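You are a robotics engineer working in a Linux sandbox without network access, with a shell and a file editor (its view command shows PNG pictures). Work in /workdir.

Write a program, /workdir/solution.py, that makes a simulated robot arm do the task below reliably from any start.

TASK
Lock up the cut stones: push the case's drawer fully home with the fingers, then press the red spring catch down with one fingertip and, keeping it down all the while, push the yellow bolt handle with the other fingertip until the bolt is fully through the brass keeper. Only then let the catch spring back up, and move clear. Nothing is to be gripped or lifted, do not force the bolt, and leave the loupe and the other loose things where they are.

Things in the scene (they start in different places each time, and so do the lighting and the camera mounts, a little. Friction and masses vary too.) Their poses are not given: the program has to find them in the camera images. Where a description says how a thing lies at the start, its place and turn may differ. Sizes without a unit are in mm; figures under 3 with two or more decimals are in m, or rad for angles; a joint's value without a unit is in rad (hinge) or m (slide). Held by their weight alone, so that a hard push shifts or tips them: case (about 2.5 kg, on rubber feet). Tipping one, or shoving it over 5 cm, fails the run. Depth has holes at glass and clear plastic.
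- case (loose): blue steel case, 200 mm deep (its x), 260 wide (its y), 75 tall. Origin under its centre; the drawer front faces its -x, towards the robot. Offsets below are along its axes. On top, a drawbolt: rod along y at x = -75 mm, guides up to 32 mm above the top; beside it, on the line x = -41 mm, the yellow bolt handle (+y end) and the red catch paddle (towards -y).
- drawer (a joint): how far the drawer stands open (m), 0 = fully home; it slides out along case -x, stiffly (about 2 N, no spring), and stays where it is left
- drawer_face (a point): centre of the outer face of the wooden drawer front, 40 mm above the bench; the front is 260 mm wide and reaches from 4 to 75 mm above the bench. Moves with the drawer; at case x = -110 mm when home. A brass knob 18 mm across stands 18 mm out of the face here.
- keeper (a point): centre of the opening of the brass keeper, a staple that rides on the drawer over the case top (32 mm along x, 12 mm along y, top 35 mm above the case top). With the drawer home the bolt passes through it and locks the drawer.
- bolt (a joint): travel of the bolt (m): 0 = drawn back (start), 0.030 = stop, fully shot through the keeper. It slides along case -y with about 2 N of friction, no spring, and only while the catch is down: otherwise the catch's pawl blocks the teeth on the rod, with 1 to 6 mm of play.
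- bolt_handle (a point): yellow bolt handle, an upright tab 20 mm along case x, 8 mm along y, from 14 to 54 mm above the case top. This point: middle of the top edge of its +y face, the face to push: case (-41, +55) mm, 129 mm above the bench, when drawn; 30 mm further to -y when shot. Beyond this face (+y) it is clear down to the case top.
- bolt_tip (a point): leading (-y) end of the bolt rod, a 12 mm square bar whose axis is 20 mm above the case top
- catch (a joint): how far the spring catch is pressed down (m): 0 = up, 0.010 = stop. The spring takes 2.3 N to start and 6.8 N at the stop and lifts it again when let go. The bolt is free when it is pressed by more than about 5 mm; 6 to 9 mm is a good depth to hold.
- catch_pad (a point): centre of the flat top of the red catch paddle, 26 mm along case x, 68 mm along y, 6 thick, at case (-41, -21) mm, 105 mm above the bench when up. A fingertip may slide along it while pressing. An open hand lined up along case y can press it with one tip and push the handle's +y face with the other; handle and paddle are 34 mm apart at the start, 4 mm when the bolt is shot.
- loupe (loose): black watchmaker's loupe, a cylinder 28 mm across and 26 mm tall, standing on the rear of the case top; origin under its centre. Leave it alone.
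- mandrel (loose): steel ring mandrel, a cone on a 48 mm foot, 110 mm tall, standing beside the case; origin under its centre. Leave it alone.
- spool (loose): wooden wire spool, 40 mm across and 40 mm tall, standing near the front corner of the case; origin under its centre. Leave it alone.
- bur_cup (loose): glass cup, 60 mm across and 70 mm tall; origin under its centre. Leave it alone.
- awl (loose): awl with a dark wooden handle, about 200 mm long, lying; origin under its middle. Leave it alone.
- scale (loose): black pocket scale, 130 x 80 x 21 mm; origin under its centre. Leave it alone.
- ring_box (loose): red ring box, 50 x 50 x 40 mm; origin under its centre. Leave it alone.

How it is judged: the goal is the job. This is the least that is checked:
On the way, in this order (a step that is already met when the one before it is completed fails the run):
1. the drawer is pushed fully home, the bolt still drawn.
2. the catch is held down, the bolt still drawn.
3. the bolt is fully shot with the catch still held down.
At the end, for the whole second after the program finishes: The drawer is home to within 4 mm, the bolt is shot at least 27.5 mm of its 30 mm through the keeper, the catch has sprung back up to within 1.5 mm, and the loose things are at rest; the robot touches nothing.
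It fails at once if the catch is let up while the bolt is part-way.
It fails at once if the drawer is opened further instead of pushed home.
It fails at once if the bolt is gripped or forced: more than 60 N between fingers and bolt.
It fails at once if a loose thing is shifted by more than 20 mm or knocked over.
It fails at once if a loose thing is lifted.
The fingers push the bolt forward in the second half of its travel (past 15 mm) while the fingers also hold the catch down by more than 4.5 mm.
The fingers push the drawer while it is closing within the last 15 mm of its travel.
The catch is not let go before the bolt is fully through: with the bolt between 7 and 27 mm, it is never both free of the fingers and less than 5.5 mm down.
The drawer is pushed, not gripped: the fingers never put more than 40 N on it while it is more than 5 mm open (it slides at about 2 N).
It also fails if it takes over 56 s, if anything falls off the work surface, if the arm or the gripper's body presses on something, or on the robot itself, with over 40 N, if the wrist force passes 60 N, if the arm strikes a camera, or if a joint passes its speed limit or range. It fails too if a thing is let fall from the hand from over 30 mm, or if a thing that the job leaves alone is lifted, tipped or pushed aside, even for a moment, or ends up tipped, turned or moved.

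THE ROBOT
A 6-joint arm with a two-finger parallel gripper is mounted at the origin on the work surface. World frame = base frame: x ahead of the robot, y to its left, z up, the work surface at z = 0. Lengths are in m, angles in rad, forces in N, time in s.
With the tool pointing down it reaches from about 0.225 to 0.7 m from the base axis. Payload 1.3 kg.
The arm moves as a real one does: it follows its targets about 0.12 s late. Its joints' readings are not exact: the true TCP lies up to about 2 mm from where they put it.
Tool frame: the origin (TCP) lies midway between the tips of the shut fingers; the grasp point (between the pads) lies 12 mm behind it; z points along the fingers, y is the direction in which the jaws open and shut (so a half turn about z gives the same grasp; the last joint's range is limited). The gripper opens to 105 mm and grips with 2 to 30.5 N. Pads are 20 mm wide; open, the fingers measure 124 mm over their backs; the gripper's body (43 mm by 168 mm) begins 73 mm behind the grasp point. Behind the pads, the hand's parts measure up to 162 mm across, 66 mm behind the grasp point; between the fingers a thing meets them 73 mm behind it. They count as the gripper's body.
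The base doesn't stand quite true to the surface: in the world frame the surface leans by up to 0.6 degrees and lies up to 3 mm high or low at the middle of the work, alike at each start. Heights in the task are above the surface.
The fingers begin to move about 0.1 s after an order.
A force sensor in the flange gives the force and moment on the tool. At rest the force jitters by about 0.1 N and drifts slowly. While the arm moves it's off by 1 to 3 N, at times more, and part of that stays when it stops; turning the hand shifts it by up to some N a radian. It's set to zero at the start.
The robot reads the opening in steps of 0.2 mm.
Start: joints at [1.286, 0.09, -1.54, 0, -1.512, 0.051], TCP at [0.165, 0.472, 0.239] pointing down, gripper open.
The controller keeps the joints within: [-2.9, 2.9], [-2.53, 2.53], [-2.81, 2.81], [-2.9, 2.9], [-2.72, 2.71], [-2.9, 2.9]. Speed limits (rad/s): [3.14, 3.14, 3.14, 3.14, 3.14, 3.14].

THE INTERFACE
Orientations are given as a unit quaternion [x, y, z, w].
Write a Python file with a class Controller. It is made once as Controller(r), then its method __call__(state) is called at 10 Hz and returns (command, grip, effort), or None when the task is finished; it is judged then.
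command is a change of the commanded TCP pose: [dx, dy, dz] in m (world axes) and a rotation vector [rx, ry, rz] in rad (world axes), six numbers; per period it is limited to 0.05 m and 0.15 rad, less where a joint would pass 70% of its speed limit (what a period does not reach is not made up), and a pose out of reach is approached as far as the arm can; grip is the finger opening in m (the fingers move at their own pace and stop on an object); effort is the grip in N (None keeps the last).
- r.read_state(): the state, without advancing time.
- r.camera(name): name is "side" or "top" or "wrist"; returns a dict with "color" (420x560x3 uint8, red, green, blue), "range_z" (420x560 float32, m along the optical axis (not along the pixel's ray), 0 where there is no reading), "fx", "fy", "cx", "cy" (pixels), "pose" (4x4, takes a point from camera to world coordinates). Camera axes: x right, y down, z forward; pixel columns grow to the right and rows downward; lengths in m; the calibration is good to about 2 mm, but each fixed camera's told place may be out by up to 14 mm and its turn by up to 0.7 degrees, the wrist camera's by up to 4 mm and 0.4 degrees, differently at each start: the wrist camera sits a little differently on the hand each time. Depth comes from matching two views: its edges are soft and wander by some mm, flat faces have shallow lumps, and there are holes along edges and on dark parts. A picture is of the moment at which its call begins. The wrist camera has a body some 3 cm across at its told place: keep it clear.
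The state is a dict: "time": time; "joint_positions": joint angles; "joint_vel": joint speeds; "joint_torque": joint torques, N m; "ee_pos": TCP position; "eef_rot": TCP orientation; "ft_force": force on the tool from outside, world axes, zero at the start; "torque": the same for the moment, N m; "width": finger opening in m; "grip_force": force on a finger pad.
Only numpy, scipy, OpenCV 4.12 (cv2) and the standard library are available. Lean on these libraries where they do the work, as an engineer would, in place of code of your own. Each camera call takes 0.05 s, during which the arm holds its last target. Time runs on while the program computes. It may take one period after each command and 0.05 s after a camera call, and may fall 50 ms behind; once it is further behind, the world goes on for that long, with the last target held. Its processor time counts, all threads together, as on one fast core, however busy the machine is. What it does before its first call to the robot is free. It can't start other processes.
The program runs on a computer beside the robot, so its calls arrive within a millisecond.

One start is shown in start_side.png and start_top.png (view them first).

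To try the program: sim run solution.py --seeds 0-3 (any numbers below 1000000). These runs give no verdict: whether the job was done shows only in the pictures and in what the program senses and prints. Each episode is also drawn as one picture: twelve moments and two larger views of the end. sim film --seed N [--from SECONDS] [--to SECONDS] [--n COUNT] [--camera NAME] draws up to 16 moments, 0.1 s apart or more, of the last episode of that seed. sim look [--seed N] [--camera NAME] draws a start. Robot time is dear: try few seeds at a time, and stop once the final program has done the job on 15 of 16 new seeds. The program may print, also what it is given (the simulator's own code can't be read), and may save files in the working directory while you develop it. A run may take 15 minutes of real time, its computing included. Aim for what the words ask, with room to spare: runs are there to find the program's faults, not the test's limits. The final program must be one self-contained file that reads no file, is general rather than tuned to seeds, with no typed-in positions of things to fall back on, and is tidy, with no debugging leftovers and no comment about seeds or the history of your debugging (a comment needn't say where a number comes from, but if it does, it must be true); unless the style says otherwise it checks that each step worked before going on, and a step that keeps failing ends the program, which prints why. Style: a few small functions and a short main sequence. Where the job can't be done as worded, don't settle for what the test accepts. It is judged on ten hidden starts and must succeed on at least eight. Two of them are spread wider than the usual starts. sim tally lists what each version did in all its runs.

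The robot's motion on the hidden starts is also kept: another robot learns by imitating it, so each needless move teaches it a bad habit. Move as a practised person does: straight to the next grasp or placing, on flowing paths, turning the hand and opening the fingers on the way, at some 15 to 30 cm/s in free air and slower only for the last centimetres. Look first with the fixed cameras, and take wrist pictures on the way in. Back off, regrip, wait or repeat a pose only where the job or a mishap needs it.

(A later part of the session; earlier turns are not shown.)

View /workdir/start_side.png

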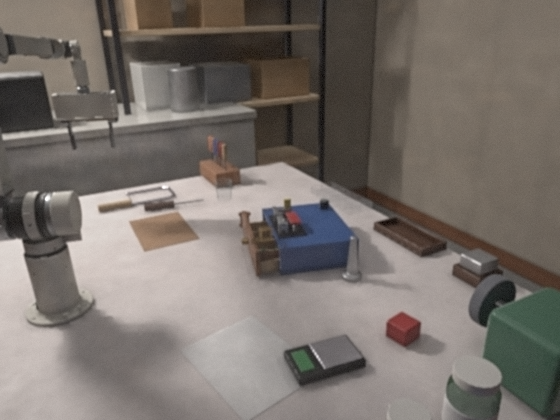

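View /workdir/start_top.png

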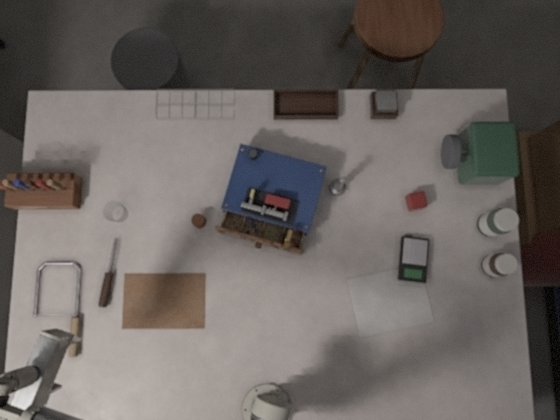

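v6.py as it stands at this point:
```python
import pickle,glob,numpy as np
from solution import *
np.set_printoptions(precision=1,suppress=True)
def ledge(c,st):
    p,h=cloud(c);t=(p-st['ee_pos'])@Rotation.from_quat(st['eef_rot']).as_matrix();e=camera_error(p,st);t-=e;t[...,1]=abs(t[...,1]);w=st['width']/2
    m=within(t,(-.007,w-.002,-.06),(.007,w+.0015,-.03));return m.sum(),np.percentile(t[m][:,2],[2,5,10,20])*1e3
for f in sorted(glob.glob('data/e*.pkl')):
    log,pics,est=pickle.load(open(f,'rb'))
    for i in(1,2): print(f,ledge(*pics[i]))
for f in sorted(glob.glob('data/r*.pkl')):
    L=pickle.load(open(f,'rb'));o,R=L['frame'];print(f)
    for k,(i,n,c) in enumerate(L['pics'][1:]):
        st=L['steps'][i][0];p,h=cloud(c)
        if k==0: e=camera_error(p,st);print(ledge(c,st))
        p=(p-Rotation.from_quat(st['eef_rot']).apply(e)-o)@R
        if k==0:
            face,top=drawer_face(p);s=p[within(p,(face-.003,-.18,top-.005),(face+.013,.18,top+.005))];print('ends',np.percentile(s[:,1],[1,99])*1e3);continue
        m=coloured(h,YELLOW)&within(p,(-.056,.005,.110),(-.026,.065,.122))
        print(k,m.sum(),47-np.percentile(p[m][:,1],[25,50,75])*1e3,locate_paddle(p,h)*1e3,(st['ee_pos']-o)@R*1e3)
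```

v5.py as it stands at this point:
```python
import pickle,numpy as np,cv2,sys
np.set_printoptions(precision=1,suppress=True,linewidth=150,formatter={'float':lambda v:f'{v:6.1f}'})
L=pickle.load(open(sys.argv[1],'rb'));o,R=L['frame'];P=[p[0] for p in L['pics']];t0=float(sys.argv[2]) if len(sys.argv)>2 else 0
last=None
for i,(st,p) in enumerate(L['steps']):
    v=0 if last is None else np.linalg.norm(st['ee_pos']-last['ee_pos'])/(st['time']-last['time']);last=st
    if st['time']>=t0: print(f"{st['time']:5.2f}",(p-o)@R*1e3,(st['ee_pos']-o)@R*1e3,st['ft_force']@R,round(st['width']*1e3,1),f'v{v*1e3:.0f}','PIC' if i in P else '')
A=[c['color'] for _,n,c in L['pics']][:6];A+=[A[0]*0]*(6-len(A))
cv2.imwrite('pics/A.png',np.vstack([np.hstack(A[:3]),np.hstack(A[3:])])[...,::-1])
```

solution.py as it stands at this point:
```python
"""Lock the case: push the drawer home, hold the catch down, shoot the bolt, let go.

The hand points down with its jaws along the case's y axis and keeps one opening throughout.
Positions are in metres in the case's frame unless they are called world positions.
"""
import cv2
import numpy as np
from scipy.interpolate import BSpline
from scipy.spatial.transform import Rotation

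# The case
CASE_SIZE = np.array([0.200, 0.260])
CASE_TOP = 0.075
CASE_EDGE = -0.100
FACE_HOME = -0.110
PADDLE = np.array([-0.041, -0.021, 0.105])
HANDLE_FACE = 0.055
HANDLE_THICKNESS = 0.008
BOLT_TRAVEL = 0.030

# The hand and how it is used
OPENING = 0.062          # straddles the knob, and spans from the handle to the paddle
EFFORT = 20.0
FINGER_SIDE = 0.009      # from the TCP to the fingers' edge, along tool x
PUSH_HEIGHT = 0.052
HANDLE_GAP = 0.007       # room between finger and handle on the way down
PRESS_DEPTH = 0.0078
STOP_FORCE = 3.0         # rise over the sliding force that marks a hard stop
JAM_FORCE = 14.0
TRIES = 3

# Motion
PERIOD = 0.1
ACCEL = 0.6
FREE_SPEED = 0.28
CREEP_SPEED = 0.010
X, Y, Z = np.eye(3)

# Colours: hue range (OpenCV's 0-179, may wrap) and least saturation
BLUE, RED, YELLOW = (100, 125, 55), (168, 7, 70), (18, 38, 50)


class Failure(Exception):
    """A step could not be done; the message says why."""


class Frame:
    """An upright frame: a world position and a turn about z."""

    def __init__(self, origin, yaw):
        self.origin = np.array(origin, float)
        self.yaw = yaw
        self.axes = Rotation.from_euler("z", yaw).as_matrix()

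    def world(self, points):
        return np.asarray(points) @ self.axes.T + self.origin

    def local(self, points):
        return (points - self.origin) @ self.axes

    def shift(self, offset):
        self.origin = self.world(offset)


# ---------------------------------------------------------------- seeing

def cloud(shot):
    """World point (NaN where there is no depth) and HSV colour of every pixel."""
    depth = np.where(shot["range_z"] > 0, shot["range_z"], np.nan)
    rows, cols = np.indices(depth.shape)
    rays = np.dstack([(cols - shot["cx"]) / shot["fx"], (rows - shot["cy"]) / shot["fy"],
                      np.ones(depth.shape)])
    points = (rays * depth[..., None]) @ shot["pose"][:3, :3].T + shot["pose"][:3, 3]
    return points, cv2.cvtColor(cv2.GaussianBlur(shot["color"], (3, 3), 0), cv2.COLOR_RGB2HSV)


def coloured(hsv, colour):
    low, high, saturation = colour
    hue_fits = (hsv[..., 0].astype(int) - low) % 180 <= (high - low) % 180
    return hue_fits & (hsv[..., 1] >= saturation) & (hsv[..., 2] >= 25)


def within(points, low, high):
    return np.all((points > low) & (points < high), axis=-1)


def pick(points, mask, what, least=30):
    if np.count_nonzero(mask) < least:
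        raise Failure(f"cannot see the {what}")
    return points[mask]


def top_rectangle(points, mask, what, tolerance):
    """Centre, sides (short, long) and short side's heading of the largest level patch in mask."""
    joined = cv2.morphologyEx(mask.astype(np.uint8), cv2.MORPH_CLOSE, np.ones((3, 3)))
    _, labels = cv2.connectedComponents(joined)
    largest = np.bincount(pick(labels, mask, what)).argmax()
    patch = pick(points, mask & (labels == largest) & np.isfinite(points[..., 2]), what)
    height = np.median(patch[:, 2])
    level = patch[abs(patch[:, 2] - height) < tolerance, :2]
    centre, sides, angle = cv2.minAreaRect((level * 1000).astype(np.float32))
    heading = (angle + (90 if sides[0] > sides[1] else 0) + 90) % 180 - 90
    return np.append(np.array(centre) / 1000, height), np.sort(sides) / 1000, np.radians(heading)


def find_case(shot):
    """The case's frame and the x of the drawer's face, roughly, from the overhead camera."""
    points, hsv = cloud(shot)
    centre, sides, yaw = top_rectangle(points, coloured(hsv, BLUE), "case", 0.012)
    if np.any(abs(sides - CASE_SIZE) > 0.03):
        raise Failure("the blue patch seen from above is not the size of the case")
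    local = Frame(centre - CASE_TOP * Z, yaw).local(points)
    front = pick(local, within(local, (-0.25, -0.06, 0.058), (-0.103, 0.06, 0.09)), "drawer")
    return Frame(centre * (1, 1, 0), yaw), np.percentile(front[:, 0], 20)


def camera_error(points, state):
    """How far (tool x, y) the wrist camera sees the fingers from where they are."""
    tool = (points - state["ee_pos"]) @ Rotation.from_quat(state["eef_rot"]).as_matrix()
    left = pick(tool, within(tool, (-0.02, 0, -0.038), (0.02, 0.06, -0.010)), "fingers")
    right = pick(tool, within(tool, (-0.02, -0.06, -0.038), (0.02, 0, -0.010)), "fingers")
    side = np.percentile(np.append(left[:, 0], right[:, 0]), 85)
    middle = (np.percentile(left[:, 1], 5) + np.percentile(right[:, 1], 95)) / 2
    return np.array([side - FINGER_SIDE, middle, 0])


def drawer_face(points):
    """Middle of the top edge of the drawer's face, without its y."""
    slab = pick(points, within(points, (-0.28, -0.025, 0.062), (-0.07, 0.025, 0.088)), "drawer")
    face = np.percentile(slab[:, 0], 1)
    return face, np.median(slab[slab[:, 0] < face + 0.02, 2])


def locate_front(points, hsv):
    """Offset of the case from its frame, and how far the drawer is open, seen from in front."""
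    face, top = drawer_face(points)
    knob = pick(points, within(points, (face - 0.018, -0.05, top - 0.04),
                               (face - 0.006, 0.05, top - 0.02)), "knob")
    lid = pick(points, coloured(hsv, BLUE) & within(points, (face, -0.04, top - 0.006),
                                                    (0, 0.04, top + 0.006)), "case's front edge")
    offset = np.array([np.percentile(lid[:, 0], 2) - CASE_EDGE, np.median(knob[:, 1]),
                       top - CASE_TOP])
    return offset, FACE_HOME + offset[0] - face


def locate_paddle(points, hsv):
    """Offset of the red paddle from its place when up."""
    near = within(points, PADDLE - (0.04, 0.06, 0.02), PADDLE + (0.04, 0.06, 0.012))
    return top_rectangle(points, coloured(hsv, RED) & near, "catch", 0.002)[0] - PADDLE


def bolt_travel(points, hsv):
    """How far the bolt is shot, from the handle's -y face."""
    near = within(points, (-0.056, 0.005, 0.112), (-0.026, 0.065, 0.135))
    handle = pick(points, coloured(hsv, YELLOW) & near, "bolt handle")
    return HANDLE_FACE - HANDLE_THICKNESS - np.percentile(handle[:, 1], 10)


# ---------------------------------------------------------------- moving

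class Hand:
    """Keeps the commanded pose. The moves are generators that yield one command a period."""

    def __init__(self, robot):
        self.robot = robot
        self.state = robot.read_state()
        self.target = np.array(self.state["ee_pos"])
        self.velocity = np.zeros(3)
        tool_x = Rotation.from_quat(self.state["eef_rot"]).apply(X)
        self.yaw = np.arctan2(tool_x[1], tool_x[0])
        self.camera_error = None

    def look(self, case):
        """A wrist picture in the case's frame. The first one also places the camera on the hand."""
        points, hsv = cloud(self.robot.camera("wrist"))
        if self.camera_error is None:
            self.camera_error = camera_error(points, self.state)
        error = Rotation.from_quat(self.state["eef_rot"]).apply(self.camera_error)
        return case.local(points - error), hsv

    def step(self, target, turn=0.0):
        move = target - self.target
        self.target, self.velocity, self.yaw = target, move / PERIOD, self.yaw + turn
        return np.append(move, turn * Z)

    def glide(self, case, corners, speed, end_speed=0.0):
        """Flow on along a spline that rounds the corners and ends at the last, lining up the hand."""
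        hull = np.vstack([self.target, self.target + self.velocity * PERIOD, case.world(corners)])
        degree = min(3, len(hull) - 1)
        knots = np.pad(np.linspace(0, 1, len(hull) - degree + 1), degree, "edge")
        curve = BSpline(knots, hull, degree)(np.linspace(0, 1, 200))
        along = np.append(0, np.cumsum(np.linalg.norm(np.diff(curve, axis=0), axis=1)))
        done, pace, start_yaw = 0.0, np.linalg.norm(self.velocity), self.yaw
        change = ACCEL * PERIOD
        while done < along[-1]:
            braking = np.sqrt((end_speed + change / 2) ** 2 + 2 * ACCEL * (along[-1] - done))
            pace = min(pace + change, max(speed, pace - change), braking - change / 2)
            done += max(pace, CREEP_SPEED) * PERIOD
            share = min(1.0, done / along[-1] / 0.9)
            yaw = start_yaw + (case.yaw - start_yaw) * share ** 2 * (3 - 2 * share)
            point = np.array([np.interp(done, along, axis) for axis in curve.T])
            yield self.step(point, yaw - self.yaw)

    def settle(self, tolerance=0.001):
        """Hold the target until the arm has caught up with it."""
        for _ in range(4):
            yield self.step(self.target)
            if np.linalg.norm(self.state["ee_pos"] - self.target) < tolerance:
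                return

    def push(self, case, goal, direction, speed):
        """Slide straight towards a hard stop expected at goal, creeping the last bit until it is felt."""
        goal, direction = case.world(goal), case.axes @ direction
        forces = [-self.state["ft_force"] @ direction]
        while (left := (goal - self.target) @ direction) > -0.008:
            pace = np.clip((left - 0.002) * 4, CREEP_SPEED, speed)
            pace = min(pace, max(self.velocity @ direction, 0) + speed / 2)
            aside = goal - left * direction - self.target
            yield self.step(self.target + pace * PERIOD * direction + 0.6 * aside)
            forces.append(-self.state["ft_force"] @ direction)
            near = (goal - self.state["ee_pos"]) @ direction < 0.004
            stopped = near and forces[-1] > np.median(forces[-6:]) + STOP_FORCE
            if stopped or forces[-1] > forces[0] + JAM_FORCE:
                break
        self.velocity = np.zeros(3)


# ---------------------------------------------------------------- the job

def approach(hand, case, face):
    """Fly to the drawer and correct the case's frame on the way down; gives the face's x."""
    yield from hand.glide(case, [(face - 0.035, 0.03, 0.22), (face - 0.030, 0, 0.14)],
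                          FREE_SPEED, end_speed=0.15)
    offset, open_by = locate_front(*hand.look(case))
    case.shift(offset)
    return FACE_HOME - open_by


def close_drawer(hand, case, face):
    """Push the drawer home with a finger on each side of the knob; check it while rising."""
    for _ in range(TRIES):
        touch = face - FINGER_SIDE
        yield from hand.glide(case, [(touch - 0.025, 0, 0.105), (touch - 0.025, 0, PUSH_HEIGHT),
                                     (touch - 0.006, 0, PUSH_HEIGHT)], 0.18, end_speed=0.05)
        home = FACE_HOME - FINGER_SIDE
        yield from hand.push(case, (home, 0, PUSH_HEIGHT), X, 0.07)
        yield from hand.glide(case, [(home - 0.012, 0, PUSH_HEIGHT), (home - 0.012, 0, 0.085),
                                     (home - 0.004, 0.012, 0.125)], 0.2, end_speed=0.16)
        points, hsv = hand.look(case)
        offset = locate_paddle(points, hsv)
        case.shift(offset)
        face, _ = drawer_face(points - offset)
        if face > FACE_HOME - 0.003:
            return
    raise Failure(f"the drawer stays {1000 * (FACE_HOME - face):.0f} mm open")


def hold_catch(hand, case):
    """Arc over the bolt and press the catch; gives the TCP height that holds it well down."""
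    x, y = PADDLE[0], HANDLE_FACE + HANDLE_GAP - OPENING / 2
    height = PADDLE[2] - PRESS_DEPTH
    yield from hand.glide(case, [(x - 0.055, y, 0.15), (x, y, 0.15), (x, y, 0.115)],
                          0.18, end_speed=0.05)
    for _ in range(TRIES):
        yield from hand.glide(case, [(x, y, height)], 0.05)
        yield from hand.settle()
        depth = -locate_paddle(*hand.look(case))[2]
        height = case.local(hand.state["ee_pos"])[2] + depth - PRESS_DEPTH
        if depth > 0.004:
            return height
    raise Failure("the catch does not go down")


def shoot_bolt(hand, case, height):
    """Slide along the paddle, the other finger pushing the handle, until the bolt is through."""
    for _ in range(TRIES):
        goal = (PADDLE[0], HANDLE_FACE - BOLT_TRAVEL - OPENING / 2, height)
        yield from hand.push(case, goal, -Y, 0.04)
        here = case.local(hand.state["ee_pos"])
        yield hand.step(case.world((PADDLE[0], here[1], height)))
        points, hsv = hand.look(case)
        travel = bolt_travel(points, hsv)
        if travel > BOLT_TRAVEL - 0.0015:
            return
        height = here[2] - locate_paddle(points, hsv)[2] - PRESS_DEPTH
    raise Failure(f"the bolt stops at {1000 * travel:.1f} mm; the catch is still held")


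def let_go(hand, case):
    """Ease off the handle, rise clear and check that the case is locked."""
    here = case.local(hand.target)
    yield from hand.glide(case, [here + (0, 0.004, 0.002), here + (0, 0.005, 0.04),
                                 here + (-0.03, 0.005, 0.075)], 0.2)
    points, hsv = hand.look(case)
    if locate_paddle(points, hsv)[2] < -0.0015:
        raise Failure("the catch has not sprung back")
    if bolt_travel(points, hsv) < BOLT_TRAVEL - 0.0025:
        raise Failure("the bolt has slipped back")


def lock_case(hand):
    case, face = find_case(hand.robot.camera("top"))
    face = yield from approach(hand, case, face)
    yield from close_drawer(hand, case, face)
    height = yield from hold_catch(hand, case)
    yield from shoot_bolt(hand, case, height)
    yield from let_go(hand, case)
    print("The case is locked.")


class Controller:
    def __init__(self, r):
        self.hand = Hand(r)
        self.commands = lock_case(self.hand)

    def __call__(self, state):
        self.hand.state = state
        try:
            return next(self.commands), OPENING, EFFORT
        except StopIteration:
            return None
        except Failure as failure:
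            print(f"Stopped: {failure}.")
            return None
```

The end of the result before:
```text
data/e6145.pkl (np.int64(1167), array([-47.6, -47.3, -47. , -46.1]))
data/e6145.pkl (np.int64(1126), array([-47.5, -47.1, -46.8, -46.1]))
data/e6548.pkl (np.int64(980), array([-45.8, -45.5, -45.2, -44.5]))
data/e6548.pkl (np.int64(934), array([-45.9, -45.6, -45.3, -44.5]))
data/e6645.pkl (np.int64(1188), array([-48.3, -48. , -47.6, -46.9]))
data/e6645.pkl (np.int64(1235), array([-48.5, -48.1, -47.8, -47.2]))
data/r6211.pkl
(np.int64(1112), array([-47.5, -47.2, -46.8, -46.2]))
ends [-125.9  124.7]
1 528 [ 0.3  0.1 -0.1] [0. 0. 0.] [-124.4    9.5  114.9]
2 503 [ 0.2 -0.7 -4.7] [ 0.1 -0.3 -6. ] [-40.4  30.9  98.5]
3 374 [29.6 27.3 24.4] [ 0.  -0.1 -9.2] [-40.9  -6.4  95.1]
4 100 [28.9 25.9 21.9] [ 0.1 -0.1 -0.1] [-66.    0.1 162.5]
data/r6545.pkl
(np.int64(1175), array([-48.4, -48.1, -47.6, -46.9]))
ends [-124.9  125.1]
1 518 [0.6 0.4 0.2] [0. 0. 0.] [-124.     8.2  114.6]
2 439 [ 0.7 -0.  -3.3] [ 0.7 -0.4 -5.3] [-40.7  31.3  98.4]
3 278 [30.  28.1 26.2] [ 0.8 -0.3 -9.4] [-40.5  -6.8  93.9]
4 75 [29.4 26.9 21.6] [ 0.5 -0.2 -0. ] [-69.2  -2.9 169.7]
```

```bash
cd /workdir; python3 - <<'E'
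s=open('solution.py').read()
def rep(a,b):
    global s
    assert s.count(a)==1,a
    s=s.replace(a,b)
def between(a,b,new):
    global s
    i=s.index(a);j=s.index(b,i);s=s[:i]+new+s[j:]
rep("HANDLE_THICKNESS = 0.008\n","HANDLE_THICKNESS = 0.008\nHANDLE_TOP = 0.129\n")
rep("PUSH_HEIGHT =","PAD_LENGTH = 0.0465      # from the fingertips to the pads' upper end\nPUSH_HEIGHT =")
rep("PRESS_DEPTH = 0.0078","PRESS_DEPTH = 0.0075\nPRESS_GIVE = 0.0015      # how far the arm stays above its target against the spring")
rep("ACCEL = 0.6","LAG = 0.2                # from a command until the arm is seen there\nACCEL = 0.6")
rep("CREEP_SPEED = 0.010\n","")
between("def camera_error","def locate_paddle",'''def camera_error(points, state):
    """How far the wrist camera sees the fingers from where they are, in the tool's frame."""
    tool = (points - state["ee_pos"]) @ Rotation.from_quat(state["eef_rot"]).as_matrix()
    left = pick(tool, within(tool, (-0.02, 0, -0.038), (0.02, 0.06, -0.010)), "fingers")
    right = pick(tool, within(tool, (-0.02, -0.06, -0.038), (0.02, 0, -0.010)), "fingers")
    x = np.percentile(np.append(left[:, 0], right[:, 0]), 85) - FINGER_SIDE
    y = (np.percentile(left[:, 1], 5) + np.percentile(right[:, 1], 95)) / 2
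    folded = abs(tool - (x, y, 0)) - state["width"] / 2 * Y
    pads = pick(folded, within(folded, (0, -0.002, 0.03), (0.007, 0.0015, 0.06)), "finger pads")
    return np.array([x, y, PAD_LENGTH - np.percentile(pads[:, 2], 95)])


def drawer_face(points):
    """The x of the drawer's face and the height of its top edge."""
    slab = pick(points, within(points, (-0.28, -0.025, 0.062), (-0.07, 0.025, 0.088)), "drawer")
    face = np.percentile(slab[:, 0], 1)
    return face, np.median(slab[slab[:, 0] < face + 0.02, 2])


def locate_front(points, hsv):
    """Offset of the case from its frame, and how far the drawer is open, seen from in front."""
    face, top = drawer_face(points)
    level = abs(points[..., 2] - top) < 0.006
    front = pick(points, level & within(points, (face - 0.004, -0.18, 0), (face + 0.013, 0.18, 1)),
                 "drawer's front")
    lid = pick(points, level & coloured(hsv, BLUE) & (abs(points[..., 1]) < 0.04), "case's edge")
    offset = np.array([np.percentile(lid[:, 0], 1) - CASE_EDGE,
                       np.percentile(front[:, 1], [1, 99]).mean(), top - CASE_TOP])
    return offset, FACE_HOME + offset[0] - face


''')
between('def bolt_travel','# ------','''def bolt_travel(points, hsv):
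    """How far the bolt is shot, from the middle of the handle's top."""
    near = within(points, (-0.056, 0.005, HANDLE_TOP - 0.002), (-0.026, 0.065, HANDLE_TOP + 0.004))
    handle = pick(points, coloured(hsv, YELLOW) & near, "bolt handle")
    return HANDLE_FACE - HANDLE_THICKNESS / 2 - np.percentile(handle[:, 1], [5, 95]).mean()


''')
rep('''class Hand:''','''def pacing(length, pace, speed, end_speed):
    """Shares of a path done after each period, going from pace up to speed and down to end_speed."""
    change, done = ACCEL * PERIOD, [0.0]
    while length - done[-1] > max(end_speed * PERIOD / 2, 0.001) or len(done) == 1:
        braking = np.sqrt((end_speed + change / 2) ** 2 + 2 * ACCEL * (length - done[-1]))
        pace = min(pace + change, max(speed, pace - change), braking - change / 2)
        done.append(done[-1] + max(pace, 0.005) * PERIOD)
    return np.array(done[1:]) / done[-1]


class Hand:''')
between("        done, pace, start_yaw","# ------",'''        start_yaw = self.yaw
        for share in pacing(along[-1], np.linalg.norm(self.velocity), speed, end_speed):
            turned = min(1.0, share / 0.9)
            yaw = start_yaw + (case.yaw - start_yaw) * turned ** 2 * (3 - 2 * turned)
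            point = np.array([np.interp(share * along[-1], along, axis) for axis in curve.T])
            yield self.step(point, yaw - self.yaw)

    def catch_up(self):
        """Hold the target for as long as the arm lags behind it."""
        for _ in range(round(LAG / PERIOD)):
            yield self.step(self.target)

    def push(self, case, goal, direction, speed, creep, trim=0.0):
        """Slide towards a hard stop expected at goal, creeping the last bit until it is felt.

        Each period the share trim of the height error is corrected.
        """
        goal, direction = case.world(goal), case.axes @ direction
        forces = [-self.state["ft_force"] @ direction]
        pace, left = max(self.velocity @ direction, 0), np.inf
        while left > -0.005 and (goal - self.target) @ direction > -0.015:
            error = goal - self.state["ee_pos"]
            left = error @ direction
            pace = min(np.clip((left - pace * LAG - 0.001) * 4, creep, speed), pace + speed / 2)
            yield self.step(self.target + pace * PERIOD * direction + trim * error[2] * Z)
            forces.append(-self.state["ft_force"] @ direction)
            stopped = left < 0.004 and forces[-1] > np.median(forces[-8:]) + STOP_FORCE
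            if stopped or forces[-1] > forces[0] + JAM_FORCE:
                break
        self.velocity = np.zeros(3)


''')
rep("[(face - 0.035, 0.03, 0.22), (face - 0.030, 0, 0.14)]","[(face - 0.04, 0.02, 0.22), (face - 0.035, 0, 0.14)]")
rep("X, 0.07)","X, 0.07, creep=0.010)")
between("    height = PADDLE[2] - PRESS_DEPTH","def let_go",'''    height = PADDLE[2] - PRESS_DEPTH
    yield from hand.glide(case, [(x - 0.055, y, 0.15), (x, y, 0.15), (x, y, 0.112)],
                          0.18, end_speed=0.05)
    for _ in range(TRIES):
        yield from hand.glide(case, [(x, y, height - PRESS_GIVE)], 0.05)
        yield from hand.catch_up()
        depth = -locate_paddle(*hand.look(case))[2]
        height = case.local(hand.state["ee_pos"])[2] + depth - PRESS_DEPTH
        if depth > 0.0055:
            return height
    raise Failure("the catch does not go down")


def shoot_bolt(hand, case, height):
    """Slide along the paddle, the other finger pushing the handle, until the bolt is through."""
    for _ in range(TRIES):
        goal = (PADDLE[0], HANDLE_FACE - BOLT_TRAVEL - OPENING / 2, height)
        yield from hand.push(case, goal, -Y, 0.04, creep=0.015, trim=0.25)
        here = case.local(hand.state["ee_pos"])
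        yield hand.step(case.world((PADDLE[0], here[1], case.local(hand.target)[2])))
        points, hsv = hand.look(case)
        travel = bolt_travel(points, hsv)
        if travel > BOLT_TRAVEL - 0.0015:
            return
        height = here[2] - locate_paddle(points, hsv)[2] - PRESS_DEPTH
    raise Failure(f"the bolt stops at {1000 * travel:.1f} mm; the catch is still held")


''')
rep("""[here + (0, 0.004, 0.002), here + (0, 0.005, 0.04),
                                 here + (-0.03, 0.005, 0.075)]""","""[here + (0, 0.006, 0.002), here + (0, 0.006, 0.05),
                                 here + (-0.025, 0.006, 0.075)]""")
open('solution.py','w').write(s)
E
cat > v6.py <<'E'
import pickle,glob,numpy as np,sys
from solution import *
np.set_printoptions(precision=1,suppress=True)
for f in sys.argv[1:]:
    L=pickle.load(open(f,'rb'));o,R=L['frame'];out=[]
    for k,(i,n,c) in enumerate(L['pics'][1:]):
        st=L['steps'][i][0];p,h=cloud(c)
        if k==0: e=camera_error(p,st)
        p=(p-Rotation.from_quat(st['eef_rot']).apply(e)-o)@R
        if k==0: out+=[e*1e3,np.hstack(locate_front(p,h))*1e3];continue
        if k==1: dz=locate_paddle(p,h)[2]
        p[...,2]-=dz
        out+=[np.array([bolt_travel(p,h),locate_paddle(p,h)[2]])*1e3]
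    print(f,*out)
E
python3 v6.py data/r*.pkl
```

```text
data/r6211.pkl [-0.9 -2.6 -0.7] [ 1.  -0.5 -1.1 40.4] [ 0.9 -0. ] [ 0.9 -6. ] [30.1 -9.2] [30.8 -0.1]
data/r6545.pkl [-1.2  1.2 -1.6] [ 0.4  0.2 -1.8 54.6] [ 1.3 -0. ] [-3.1 -5.3] [31.1 -9.4] [30.8 -0. ]
```

```bash
cd /workdir; python3 - <<'E'
s=open('solution.py').read()
s=s.replace("from the middle of the handle's top.","from the -y edge of the handle's top.")
s=s.replace("HANDLE_FACE - HANDLE_THICKNESS / 2 - np.percentile(handle[:, 1], [5, 95]).mean()","HANDLE_FACE - HANDLE_THICKNESS - np.percentile(handle[:, 1], 15)")
open('solution.py','w').write(s)
E
python3 v6.py data/r*.pkl; rm data/r*; cat solution.py tail.py > dbg.py; sim run dbg.py --seeds 109,123,118 || sim run dbg.py --seeds 109
```

```text
data/r6211.pkl [-0.9 -2.6 -0.7] [ 1.  -0.5 -1.1 40.4] [-0.2 -0. ] [-0.3 -6. ] [29.4 -9.2] [29.4 -0.1]
data/r6545.pkl [-1.2  1.2 -1.6] [ 0.4  0.2 -1.8 54.6] [ 0.1 -0. ] [ 0.1 -5.3] [30.3 -9.4] [29.3 -0. ]
seed 109: ran (10.85 s)
  peaks (forces smoothed over 0.04 s; joint_speed as a share of its limit): {'wrist_N': 10.81, 'joint_speed': 0.24}
  printed:
    find_case [ 0.695 -0.032  0.   ] -0.466 -0.1572
    camera_error [ 1.7  3.6 -0.2]
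    drawer_face [-162.3   76.1]
    locate_front [-3.8 21.3  1.1 48.5]
    locate_paddle [-1.  -0.   0.8]
    drawer_face [-111.5   74.8]
    locate_paddle [ 0.5  0.2 -5.3]
    locate_paddle [ 0.3  0.2 -7.1]
    bolt_travel [37.1]
    locate_paddle [-0.1 -8.4 -0.5]
    bolt_travel [37.2]
    The case is locked.
    data/r7000.pkl 9.5
seed 123: ran (10.1 s)
  peaks (forces smoothed over 0.04 s; joint_speed as a share of its limit): {'wrist_N': 11.83, 'joint_speed': 0.23}
  printed:
    find_case [ 0.638 -0.172  0.   ] -0.536 -0.1481
    camera_error [ 0.4 -0.5 -1.7]
    drawer_face [-148.4   75.7]
    locate_front [ -2.5 -15.1   0.7  35.9]
    locate_paddle [-1.5 -2.   0.1]
    drawer_face [-110.3   75.1]
    locate_paddle [ 0.8 -0.5 -5.6]
    bolt_travel [29.9]
    locate_paddle [ 0.9 -0.1 -0.2]
    bolt_travel [29.4]
    The case is locked.
    data/r6258.pkl 8.75
seed 118: ran (9.4 s)
  peaks (forces smoothed over 0.04 s; joint_speed as a share of its limit): {'wrist_N': 11.96, 'joint_speed': 0.26}
  printed:
    find_case [0.552 0.189 0.   ] 0.05 -0.1538
    camera_error [ 1.4 -1.2  1. ]
    drawer_face [-155.4   76.8]
    locate_front [ 0.7 -0.6  1.8 46.1]
    locate_paddle [-0.4 -1.   0.1]
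    drawer_face [-111.2   75.3]
    locate_paddle [ 0.2  0.1 -6.1]
    bolt_travel [29.1]
    locate_paddle [0.5 0.2 0.2]
    bolt_travel [28.9]
    The case is locked.
    data/r5523.pkl 8.05
seed 109 drawn, picture: /workdir/pics/film_14_109.png
seed 118 drawn, picture: /workdir/pics/film_14_118.png
seed 123 drawn, picture: /workdir/pics/film_14_123.png
3 run
```

```bash
cd /workdir; python3 v5.py data/r5523.pkl 2;python3 v5.py data/r6258.pkl 5.5; python3 v5.py data/r7000.pkl 3; sim tally
```

View /workdir/pics/A.png

```text
 2.00 [-187.5    0.8   68.3] [-186.5   -1.6  108.4] [   0.6   -2.0    0.4] 62.1 v175 
 2.10 [-180.0    1.0   54.8] [-186.8   -0.9   90.6] [  -0.3   -0.9    1.3] 62.1 v177 
 2.20 [-170.7    1.0   51.9] [-185.2    0.1   73.5] [   1.6    0.3    0.5] 62.1 v172 
 2.30 [-163.7    1.0   51.9] [-181.6    0.3   58.8] [  -1.2   -0.8   -0.9] 62.1 v152 
 2.40 [-156.7    1.0   51.9] [-174.5   -0.0   52.4] [  -0.1   -0.3    0.0] 62.1 v95 
 2.50 [-149.7    1.0   51.9] [-165.7    0.6   52.3] [   0.2   -1.3   -1.2] 62.1 v89 
 2.60 [-142.7    1.0   51.9] [-158.4    0.7   52.3] [  -3.0   -2.8    1.5] 62.1 v73 
 2.70 [-135.8    1.0   51.9] [-150.8    0.7   52.3] [  -3.1   -3.5    1.6] 62.1 v76 
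 2.80 [-131.8    1.0   51.9] [-143.4    0.8   52.2] [  -2.9   -2.9    1.8] 62.1 v74 
 2.90 [-128.2    1.0   51.9] [-136.7    0.9   52.1] [  -2.7   -2.9    1.8] 62.1 v67 
 3.00 [-126.1    1.0   51.9] [-132.1    1.0   52.0] [  -2.6   -2.3    2.3] 62.1 v46 
 3.10 [-124.1    1.0   51.9] [-128.6    1.0   52.0] [  -2.4   -2.8    1.2] 62.1 v35 
 3.20 [-123.0    1.0   51.9] [-126.3    1.0   52.0] [  -2.8   -2.6    0.9] 62.1 v24 
 3.30 [-122.0    1.0   51.9] [-124.4    1.0   52.0] [  -2.4   -2.8    0.8] 62.1 v18 
 3.40 [-121.0    1.0   51.9] [-123.2    1.0   52.0] [  -2.7   -2.6    0.8] 62.1 v13 
 3.50 [-120.0    1.0   51.9] [-122.1    1.0   52.0] [  -1.8   -3.1    0.8] 62.1 v10 
 3.60 [-119.0    1.0   51.9] [-121.1    1.0   52.0] [  -2.3   -2.8    0.7] 62.1 v10 
 3.70 [-118.0    1.0   51.9] [-120.1    1.0   52.0] [  -2.4   -2.7    0.4] 62.1 v10 
 3.80 [-117.0    1.0   51.9] [-119.1    1.0   52.0] [  -2.3   -2.9    0.2] 62.1 v10 
 3.90 [-116.0    1.0   51.9] [-118.7    1.0   52.0] [  -5.0   -2.2    2.5] 62.1 v5 
 4.00 [-121.9    1.0   53.9] [-118.6    0.9   51.9] [  -8.9   -2.3    4.9] 62.1 v1 
 4.10 [-128.4    1.1   64.7] [-118.6    0.9   51.9] [  -8.8   -2.2    4.6] 62.1 v0 
 4.20 [-128.9    3.0   83.8] [-119.4    1.0   54.3] [   0.9   -0.8   -1.1] 62.1 v25 
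 4.30 [-126.3    7.4  104.5] [-125.0    1.0   64.8] [  -2.0   -1.7   -1.0] 62.1 v118 
 4.40 [-122.6   13.0  124.9] [-128.7    2.0   80.4] [  -1.6   -1.4   -0.6] 62.1 v161 
 4.50 [-115.8   19.0  140.3] [-126.7    6.0  100.5] [   0.0    0.1   -1.9] 62.1 v206 PIC
 4.65 [-100.7   25.2  147.5] [-121.4   12.8  125.0] [  -0.3    0.1   -0.7] 62.1 v173 
 4.75 [ -83.0   28.6  149.0] [-114.7   17.9  139.8] [  -2.0    0.4    0.2] 62.1 v170 
 4.85 [ -65.1   30.2  147.8] [-100.8   24.5  149.6] [  -2.4   -0.9    0.3] 62.1 v183 
 4.95 [ -49.4   30.9  139.3] [ -84.3   29.4  152.4] [   0.3   -1.3    0.5] 62.1 v174 
 5.05 [ -42.0   31.0  123.6] [ -66.9   31.6  150.8] [   0.2   -0.6    0.4] 62.1 v177 
 5.15 [ -41.0   31.0  112.0] [ -52.0   32.4  143.0] [   1.0   -0.3    1.6] 62.1 v168 
 5.25 [ -40.6   31.0  106.2] [ -43.9   32.3  128.9] [   0.0   -0.9    0.8] 62.1 v163 
 5.35 [ -40.5   31.0  101.1] [ -40.3   32.6  117.9] [   0.6   -1.1    0.3] 62.1 v116 
 5.45 [ -41.0   31.0   96.0] [ -39.6   32.3  110.2] [  -0.6   -1.3   -0.5] 62.1 v77 
 5.55 [ -41.0   31.0   96.0] [ -39.7   32.0  104.1] [  -0.3   -0.0    2.5] 62.1 v61 
 5.65 [ -41.0   31.0   96.0] [ -39.7   32.0  100.2] [  -0.3   -0.0    3.9] 62.1 v39 
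 5.75 [ -41.0   29.0   95.6] [ -39.7   32.0   99.0] [   0.0    0.6    4.9] 61.9 v12 PIC
 5.90 [ -41.0   25.0   95.5] [ -39.8   31.9   98.3] [  -0.1    2.4    5.4] 61.9 v5 
 6.00 [ -41.0   21.0   95.5] [ -39.9   31.1   97.4] [   0.4    5.7    5.8] 61.9 v12 
 6.10 [ -41.0   17.0   96.0] [ -40.1   27.9   95.7] [   0.7    5.4    6.6] 61.9 v37 
 6.20 [ -41.0   13.0   96.6] [ -40.2   24.7   95.0] [   0.5    5.3    6.7] 61.9 v33 
 6.30 [ -41.0    9.0   97.3] [ -40.2   22.0   95.0] [   2.2    9.1    5.5] 61.9 v27 
 6.40 [ -41.0    5.0   97.9] [ -40.3   17.6   95.0] [   2.1    7.0    4.3] 61.9 v44 
 6.50 [ -41.0    1.0   98.5] [ -40.4   13.2   95.1] [   1.3    6.0    3.9] 61.9 v44 
 6.60 [ -41.0   -1.4   99.0] [ -40.5    9.1   95.4] [   0.2    7.0    3.7] 61.9 v42 
 6.70 [ -41.0   -3.6   99.5] [ -40.6    5.2   95.7] [   0.2    5.9    4.0] 61.9 v39 
 6.80 [ -41.0   -5.1   99.9] [ -40.8    2.3   96.1] [   0.3    6.0    3.9] 61.9 v29 
 6.90 [ -41.0   -6.6  100.2] [ -40.9    0.1   96.4] [   0.3    5.6    3.5] 61.9 v23 
 7.00 [ -41.0   -8.1  100.4] [ -40.9   -1.7   96.7] [   0.2    6.1    2.9] 61.9 v18 
 7.10 [ -41.0   -9.6  100.6] [ -41.0   -3.2   96.9] [   0.0    5.5    3.5] 61.9 v16 
 7.20 [ -41.0  -11.1  100.7] [ -41.0   -4.8   97.0] [   0.5    5.8    2.9] 61.9 v16 
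 7.30 [ -41.0   -6.0  100.7] [ -41.1   -6.0   97.2] [   1.3   10.0    1.7] 61.9 v12 
 7.40 [ -41.0   -0.4  108.2] [ -41.1   -6.1   97.2] [   3.0   10.4    0.5] 62.1 v1 PIC
 7.55 [ -41.4   -0.1  125.3] [ -41.3   -5.9   97.9] [   3.9    2.9    3.6] 61.9 v5 
 7.65 [ -45.6   -0.0  144.8] [ -42.6   -5.2  103.4] [   1.4   -1.0    0.6] 62.1 v58 
 7.75 [ -54.0   -0.0  161.2] [ -45.2   -3.9  116.8] [  -0.2   -0.6   -1.7] 62.1 v137 
 7.85 [ -61.6   -0.0  171.0] [ -48.4   -3.2  135.7] [   0.8   -0.1   -1.1] 62.1 v192 
 7.95 [ -66.0   -0.0  175.7] [ -54.3   -2.6  153.3] [   0.4   -1.3    0.2] 62.1 v186 
 8.05 [ -66.0   -0.0  175.7] [ -59.8   -1.6  167.1] [  -0.5   -1.3    0.4] 62.1 v149 PIC
 5.55 [ -48.8   30.9  138.6] [ -83.3   29.9  153.2] [   4.3   -1.0   -0.2] 62.1 v174 
 5.65 [ -41.9   31.0  123.1] [ -65.9   32.1  151.4] [   4.1   -0.2   -0.3] 62.1 v176 
 5.75 [ -41.0   31.0  112.0] [ -51.5   32.7  143.3] [   3.7   -0.0    0.8] 62.1 v166 
 5.85 [ -40.6   31.0  106.6] [ -43.9   32.6  129.0] [   2.8   -0.8    0.6] 62.1 v162 
 5.95 [ -40.5   31.0  101.3] [ -40.6   32.6  118.0] [   3.1   -0.2   -0.6] 62.1 v115 
 6.05 [ -41.0   31.0   96.0] [ -39.7   32.3  110.8] [   3.0   -1.6   -0.7] 62.1 v72 
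 6.15 [ -41.0   31.0   96.0] [ -39.8   31.9  104.4] [   4.0   -0.2    0.2] 62.1 v64 
 6.25 [ -41.0   31.0   96.0] [ -39.9   31.9  100.3] [   4.0    0.3    3.7] 62.1 v41 
 6.35 [ -41.0   29.0   95.5] [ -39.9   31.9   99.2] [   3.4    0.5    3.9] 62.1 v11 PIC
 6.50 [ -41.0   25.0   95.3] [ -39.9   31.8   98.4] [   3.8    1.5    4.6] 61.9 v5 
 6.60 [ -41.0   21.0   95.3] [ -40.1   31.0   97.3] [   4.7    3.8    5.2] 61.9 v14 
 6.70 [ -41.0   17.0   95.8] [ -40.5   27.8   95.2] [   4.3    5.5    6.1] 61.9 v38 
 6.80 [ -41.0   13.0   96.6] [ -40.7   25.1   94.2] [   3.4    7.2    7.1] 61.9 v29 
 6.90 [ -41.0    9.0   97.3] [ -40.8   22.5   94.3] [   5.2    9.9    4.2] 61.9 v26 
 7.00 [ -41.0    5.0   98.1] [ -40.9   18.5   94.3] [   5.2    8.1    4.7] 61.9 v40 
 7.10 [ -41.0    1.0   98.8] [ -41.1   14.0   94.4] [   4.5    7.3    3.9] 61.9 v44 
 7.20 [ -41.0   -1.7   99.5] [ -41.3    9.8   94.7] [   4.0    7.9    3.3] 61.9 v43 
 7.30 [ -41.0   -3.8  100.1] [ -41.5    5.7   95.0] [   3.9    6.7    3.7] 61.9 v41 
 7.40 [ -41.0   -5.3  100.5] [ -41.6    2.6   95.4] [   3.3    7.0    2.6] 61.9 v32 
 7.50 [ -41.0   -6.8  100.9] [ -41.6    0.2   95.9] [   3.4    6.7    3.3] 61.9 v24 
 7.60 [ -41.0   -8.3  101.2] [ -41.7   -1.6   96.2] [   3.9    6.2    3.3] 61.9 v18 
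 7.70 [ -41.0   -9.8  101.4] [ -41.7   -3.1   96.5] [   4.2    6.2    3.0] 61.9 v16 
 7.80 [ -41.0  -11.3  101.5] [ -41.8   -4.7   96.7] [   4.1    6.2    2.7] 61.9 v16 
 7.90 [ -41.0  -12.8  101.7] [ -41.8   -6.2   96.8] [   3.8    6.4    2.6] 61.9 v15 
 8.00 [ -41.0   -6.5  101.7] [ -41.9   -6.5   96.9] [   6.5   10.9   -0.1] 62.1 v3 
 8.10 [ -41.0   -0.4  109.7] [ -41.9   -6.6   96.8] [   6.5   10.0    0.1] 62.1 v1 PIC
 8.25 [ -41.5   -0.5  128.0] [ -42.0   -6.5   97.8] [   7.7    2.0    2.2] 62.1 v7 
 8.35 [ -46.2   -0.5  147.3] [ -43.2   -5.7  104.0] [   4.3   -2.6    0.7] 62.1 v63 
 8.45 [ -54.6   -0.5  163.1] [ -45.3   -4.3  118.4] [   4.9   -1.7   -1.2] 62.1 v146 
 8.55 [ -62.0   -0.5  172.4] [ -48.5   -3.6  137.9] [   3.4   -1.0    0.1] 62.1 v198 
 8.65 [ -66.0   -0.5  176.7] [ -53.6   -2.5  157.3] [   4.0   -1.3    0.2] 62.1 v200 
 8.75 [ -66.0   -0.5  176.7] [ -59.7   -1.5  170.4] [   3.8   -1.6    0.8] 62.1 v145 PIC
 3.00 [-165.5    0.0   51.2] [-184.5   -1.4   58.3] [   0.7    2.7   -1.6] 62.1 v170 
 3.10 [-158.5    0.0   51.2] [-176.9   -1.3   50.5] [   1.4    1.7    0.9] 62.1 v108 
 3.20 [-151.5    0.0   51.2] [-167.2   -0.1   50.6] [   2.5    2.1    0.7] 62.1 v98 
 3.30 [-144.5    0.0   51.2] [-160.5   -0.1   50.6] [  -1.6    1.7    0.1] 62.1 v67 
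 3.40 [-137.5    0.0   51.2] [-153.2   -0.1   50.6] [  -1.6    1.9   -1.4] 62.1 v73 
 3.50 [-132.3    0.0   51.2] [-145.9   -0.2   50.6] [  -1.7    1.8   -0.8] 62.1 v73 
 3.60 [-128.5    0.0   51.2] [-138.9   -0.2   50.6] [  -1.8    1.4   -1.0] 62.1 v70 
 3.70 [-125.8    0.0   51.2] [-133.3   -0.2   50.6] [  -0.8    1.6   -1.8] 62.1 v56 
 3.80 [-123.8    0.0   51.2] [-129.1   -0.1   50.9] [  -1.0    1.7   -1.9] 62.1 v42 
 3.90 [-122.5    0.0   51.2] [-126.1    0.1   51.3] [  -1.1    1.7   -1.7] 62.1 v31 
 4.00 [-121.5    0.0   51.2] [-124.0    0.2   51.5] [  -0.5    1.8   -1.5] 62.1 v21 
 4.10 [-120.5    0.0   51.2] [-122.6    0.2   51.6] [  -0.8    1.4   -1.8] 62.1 v14 
 4.20 [-119.5    0.0   51.2] [-121.6    0.2   51.6] [  -0.8    1.7   -2.2] 62.1 v10 
 4.30 [-118.5    0.0   51.2] [-120.6    0.1   51.6] [  -0.5    1.6   -1.8] 62.1 v10 
 4.40 [-117.5    0.0   51.2] [-119.6    0.1   51.6] [  -0.8    1.7   -2.1] 62.1 v10 
 4.50 [-123.2    0.0   53.8] [-119.1    0.1   51.5] [  -4.5    2.2   -0.4] 62.1 v5 
 4.60 [-128.2    0.1   65.1] [-119.1    0.1   51.5] [  -4.9    1.9    0.1] 62.1 v0 
 4.70 [-128.3    2.2   83.8] [-119.7   -0.3   54.2] [   1.0    2.7   -1.1] 62.1 v28 
 4.80 [-125.6    6.5  104.2] [-124.3   -0.5   65.1] [   2.1    3.8   -0.5] 62.1 v118 
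 4.90 [-122.0   12.0  124.2] [-127.6    0.4   80.8] [   0.8    2.9   -1.0] 62.1 v160 
 5.00 [-115.3   18.1  139.6] [-125.4    4.5  100.9] [   1.9    3.7    1.0] 62.1 v207 PIC
 5.15 [-100.5   24.7  147.0] [-120.3   11.4  126.0] [   0.6    2.7    0.5] 62.1 v176 
 5.25 [ -82.9   28.4  148.9] [-113.7   16.7  141.3] [   1.5    1.6    0.1] 62.1 v176 
 5.35 [ -64.9   30.2  147.7] [-100.8   24.6  151.3] [   0.5    2.0    1.1] 62.1 v181 
 5.45 [ -49.3   30.9  139.2] [ -84.3   29.4  154.2] [   1.8    3.9    0.8] 62.1 v173 
 5.55 [ -42.0   31.0  123.5] [ -66.8   31.6  152.7] [   0.9    3.1   -0.1] 62.1 v178 
 5.65 [ -41.0   31.0  112.0] [ -51.7   32.3  144.8] [   0.6    1.7    1.2] 62.1 v170 
 5.75 [ -40.6   31.0  106.3] [ -43.8   32.0  130.4] [   2.8    1.9   -1.0] 62.1 v165 
 5.85 [ -40.5   31.0  101.1] [ -40.6   32.2  118.6] [   2.9    1.9   -0.3] 62.1 v122 
 5.95 [ -41.0   31.0   96.0] [ -39.8   32.1  111.0] [   1.1    3.3    0.0] 62.1 v76 
 6.05 [ -41.0   31.0   96.0] [ -39.9   31.8  104.6] [   1.4    1.7   -0.4] 62.1 v65 
 6.15 [ -41.0   31.0   96.0] [ -40.0   31.8  100.5] [   1.0    2.5    3.4] 62.1 v40 
 6.25 [ -41.0   31.0   95.8] [ -40.0   31.8   99.5] [   1.1    2.6    4.0] 62.1 v10 PIC
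 6.40 [ -41.0   31.0   95.8] [ -40.0   31.8   98.6] [   2.1    3.2    4.4] 62.1 v6 
 6.50 [ -41.0   31.0   95.8] [ -40.0   31.7   98.0] [   2.1    4.1    4.7] 61.9 v6 
 6.60 [ -41.0   29.0   95.7] [ -40.0   31.7   97.7] [   3.3    4.2    5.3] 61.9 v3 PIC
 6.75 [ -41.0   25.0   95.7] [ -40.1   31.7   97.2] [   4.6    5.5    5.9] 61.9 v3 
 6.85 [ -41.0   21.0   96.1] [ -40.5   30.9   95.4] [   3.7    8.2    6.5] 61.9 v20 
 6.95 [ -41.0   17.0   96.9] [ -41.2   29.1   94.2] [   2.7    9.3    7.1] 61.9 v22 
 7.05 [ -41.0   13.0   97.6] [ -41.8   25.2   94.1] [   1.6    9.2    7.4] 61.9 v39 
 7.15 [ -41.0    9.0   98.4] [ -42.1   22.2   94.2] [   3.1   10.6    5.7] 61.9 v31 
 7.25 [ -41.0    5.0   99.1] [ -42.2   17.7   94.3] [   2.7    9.7    5.5] 61.9 v45 
 7.35 [ -41.0    1.0   99.8] [ -42.5   13.3   94.5] [   3.1    9.3    5.0] 61.9 v44 
 7.45 [ -41.0   -1.5  100.4] [ -42.7    9.2   94.8] [   2.5    9.4    4.5] 61.9 v42 
 7.55 [ -41.0   -3.6  101.0] [ -43.0    5.2   95.1] [   2.6    9.7    4.1] 61.9 v40 
 7.65 [ -41.0   -5.1  101.4] [ -43.1    2.3   95.5] [   1.5    9.2    4.3] 61.9 v30 
 7.75 [ -41.0   -6.6  101.7] [ -43.3    0.1   95.8] [   1.5    8.6    3.7] 61.9 v23 
 7.85 [ -41.0   -8.1  102.0] [ -43.3   -1.6   96.1] [   1.5    9.0    3.8] 61.9 v17 
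 7.95 [ -41.0   -9.6  102.2] [ -43.4   -3.2   96.3] [   2.0    9.2    3.2] 61.9 v16 
 8.05 [ -41.0  -11.1  102.4] [ -43.5   -4.8   96.5] [   1.5    7.9    3.3] 61.9 v15 
 8.15 [ -41.0  -12.6  102.6] [ -43.5   -5.9   96.6] [   1.8   10.7    2.3] 62.1 v12 
 8.25 [ -41.0  -14.1  102.7] [ -43.5   -6.2   96.6] [   3.4   11.2    1.4] 62.1 v3 
 8.35 [ -41.0  -15.6  102.9] [ -43.8   -7.7   96.6] [   3.3   12.1    1.5] 62.1 v15 
 8.45 [ -41.0  -17.1  103.1] [ -43.9   -9.1   96.6] [   3.0   12.4    1.8] 62.1 v14 
 8.55 [ -41.0  -18.6  103.2] [ -44.1  -10.5   96.6] [   2.7   12.2    1.6] 62.1 v14 
 8.65 [ -41.0  -20.1  103.4] [ -44.3  -12.0   96.6] [   2.5   11.7    1.1] 62.1 v15 
 8.75 [ -41.0  -13.5  103.4] [ -44.4  -13.5   96.6] [   2.4   11.7    1.2] 62.1 v15 
 8.85 [ -41.0   -7.3  111.6] [ -44.4  -14.4   96.7] [   2.1   10.0    1.9] 62.1 v9 PIC
 9.00 [ -41.6   -7.4  130.1] [ -44.0  -14.3   99.5] [   1.0    4.3    2.4] 62.1 v19 
 9.10 [ -46.4   -7.5  149.5] [ -43.3  -12.5  107.4] [   1.8    3.4   -0.1] 62.1 v81 
 9.20 [ -54.8   -7.5  165.0] [ -44.0  -10.8  120.7] [   3.4    2.6    0.6] 62.1 v134 
 9.30 [ -62.1   -7.5  174.2] [ -47.6  -10.1  139.1] [   1.8    2.0    0.3] 62.1 v188 
 9.40 [ -66.0   -7.5  178.4] [ -53.0   -8.4  159.6] [   2.9    2.7    0.5] 62.1 v213 
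 9.50 [ -66.0   -7.5  178.4] [ -59.4   -7.2  173.6] [   2.5    2.6    0.4] 62.1 v154 PIC
version 1, cap.py: 6 runs, on seeds 0-5; peak wrist force 0 N, highest fall 0 mm, largest shift of a thing to be left alone 0 mm
version 2, ex.py: 3 runs, on seeds 0-2; peak wrist force 16 N, highest fall 0 mm, largest shift of a thing to be left alone 0 mm
version 3, dbg.py: 2 runs, on seeds 0-1; peak wrist force 13 N, highest fall 0 mm, largest shift of a thing to be left alone 0 mm
version 4, dbg.py: 3 runs, on seeds 109,118,123; peak wrist force 12 N, highest fall 0 mm, largest shift of a thing to be left alone 7 mm
The program as it stands hasn't run.
```

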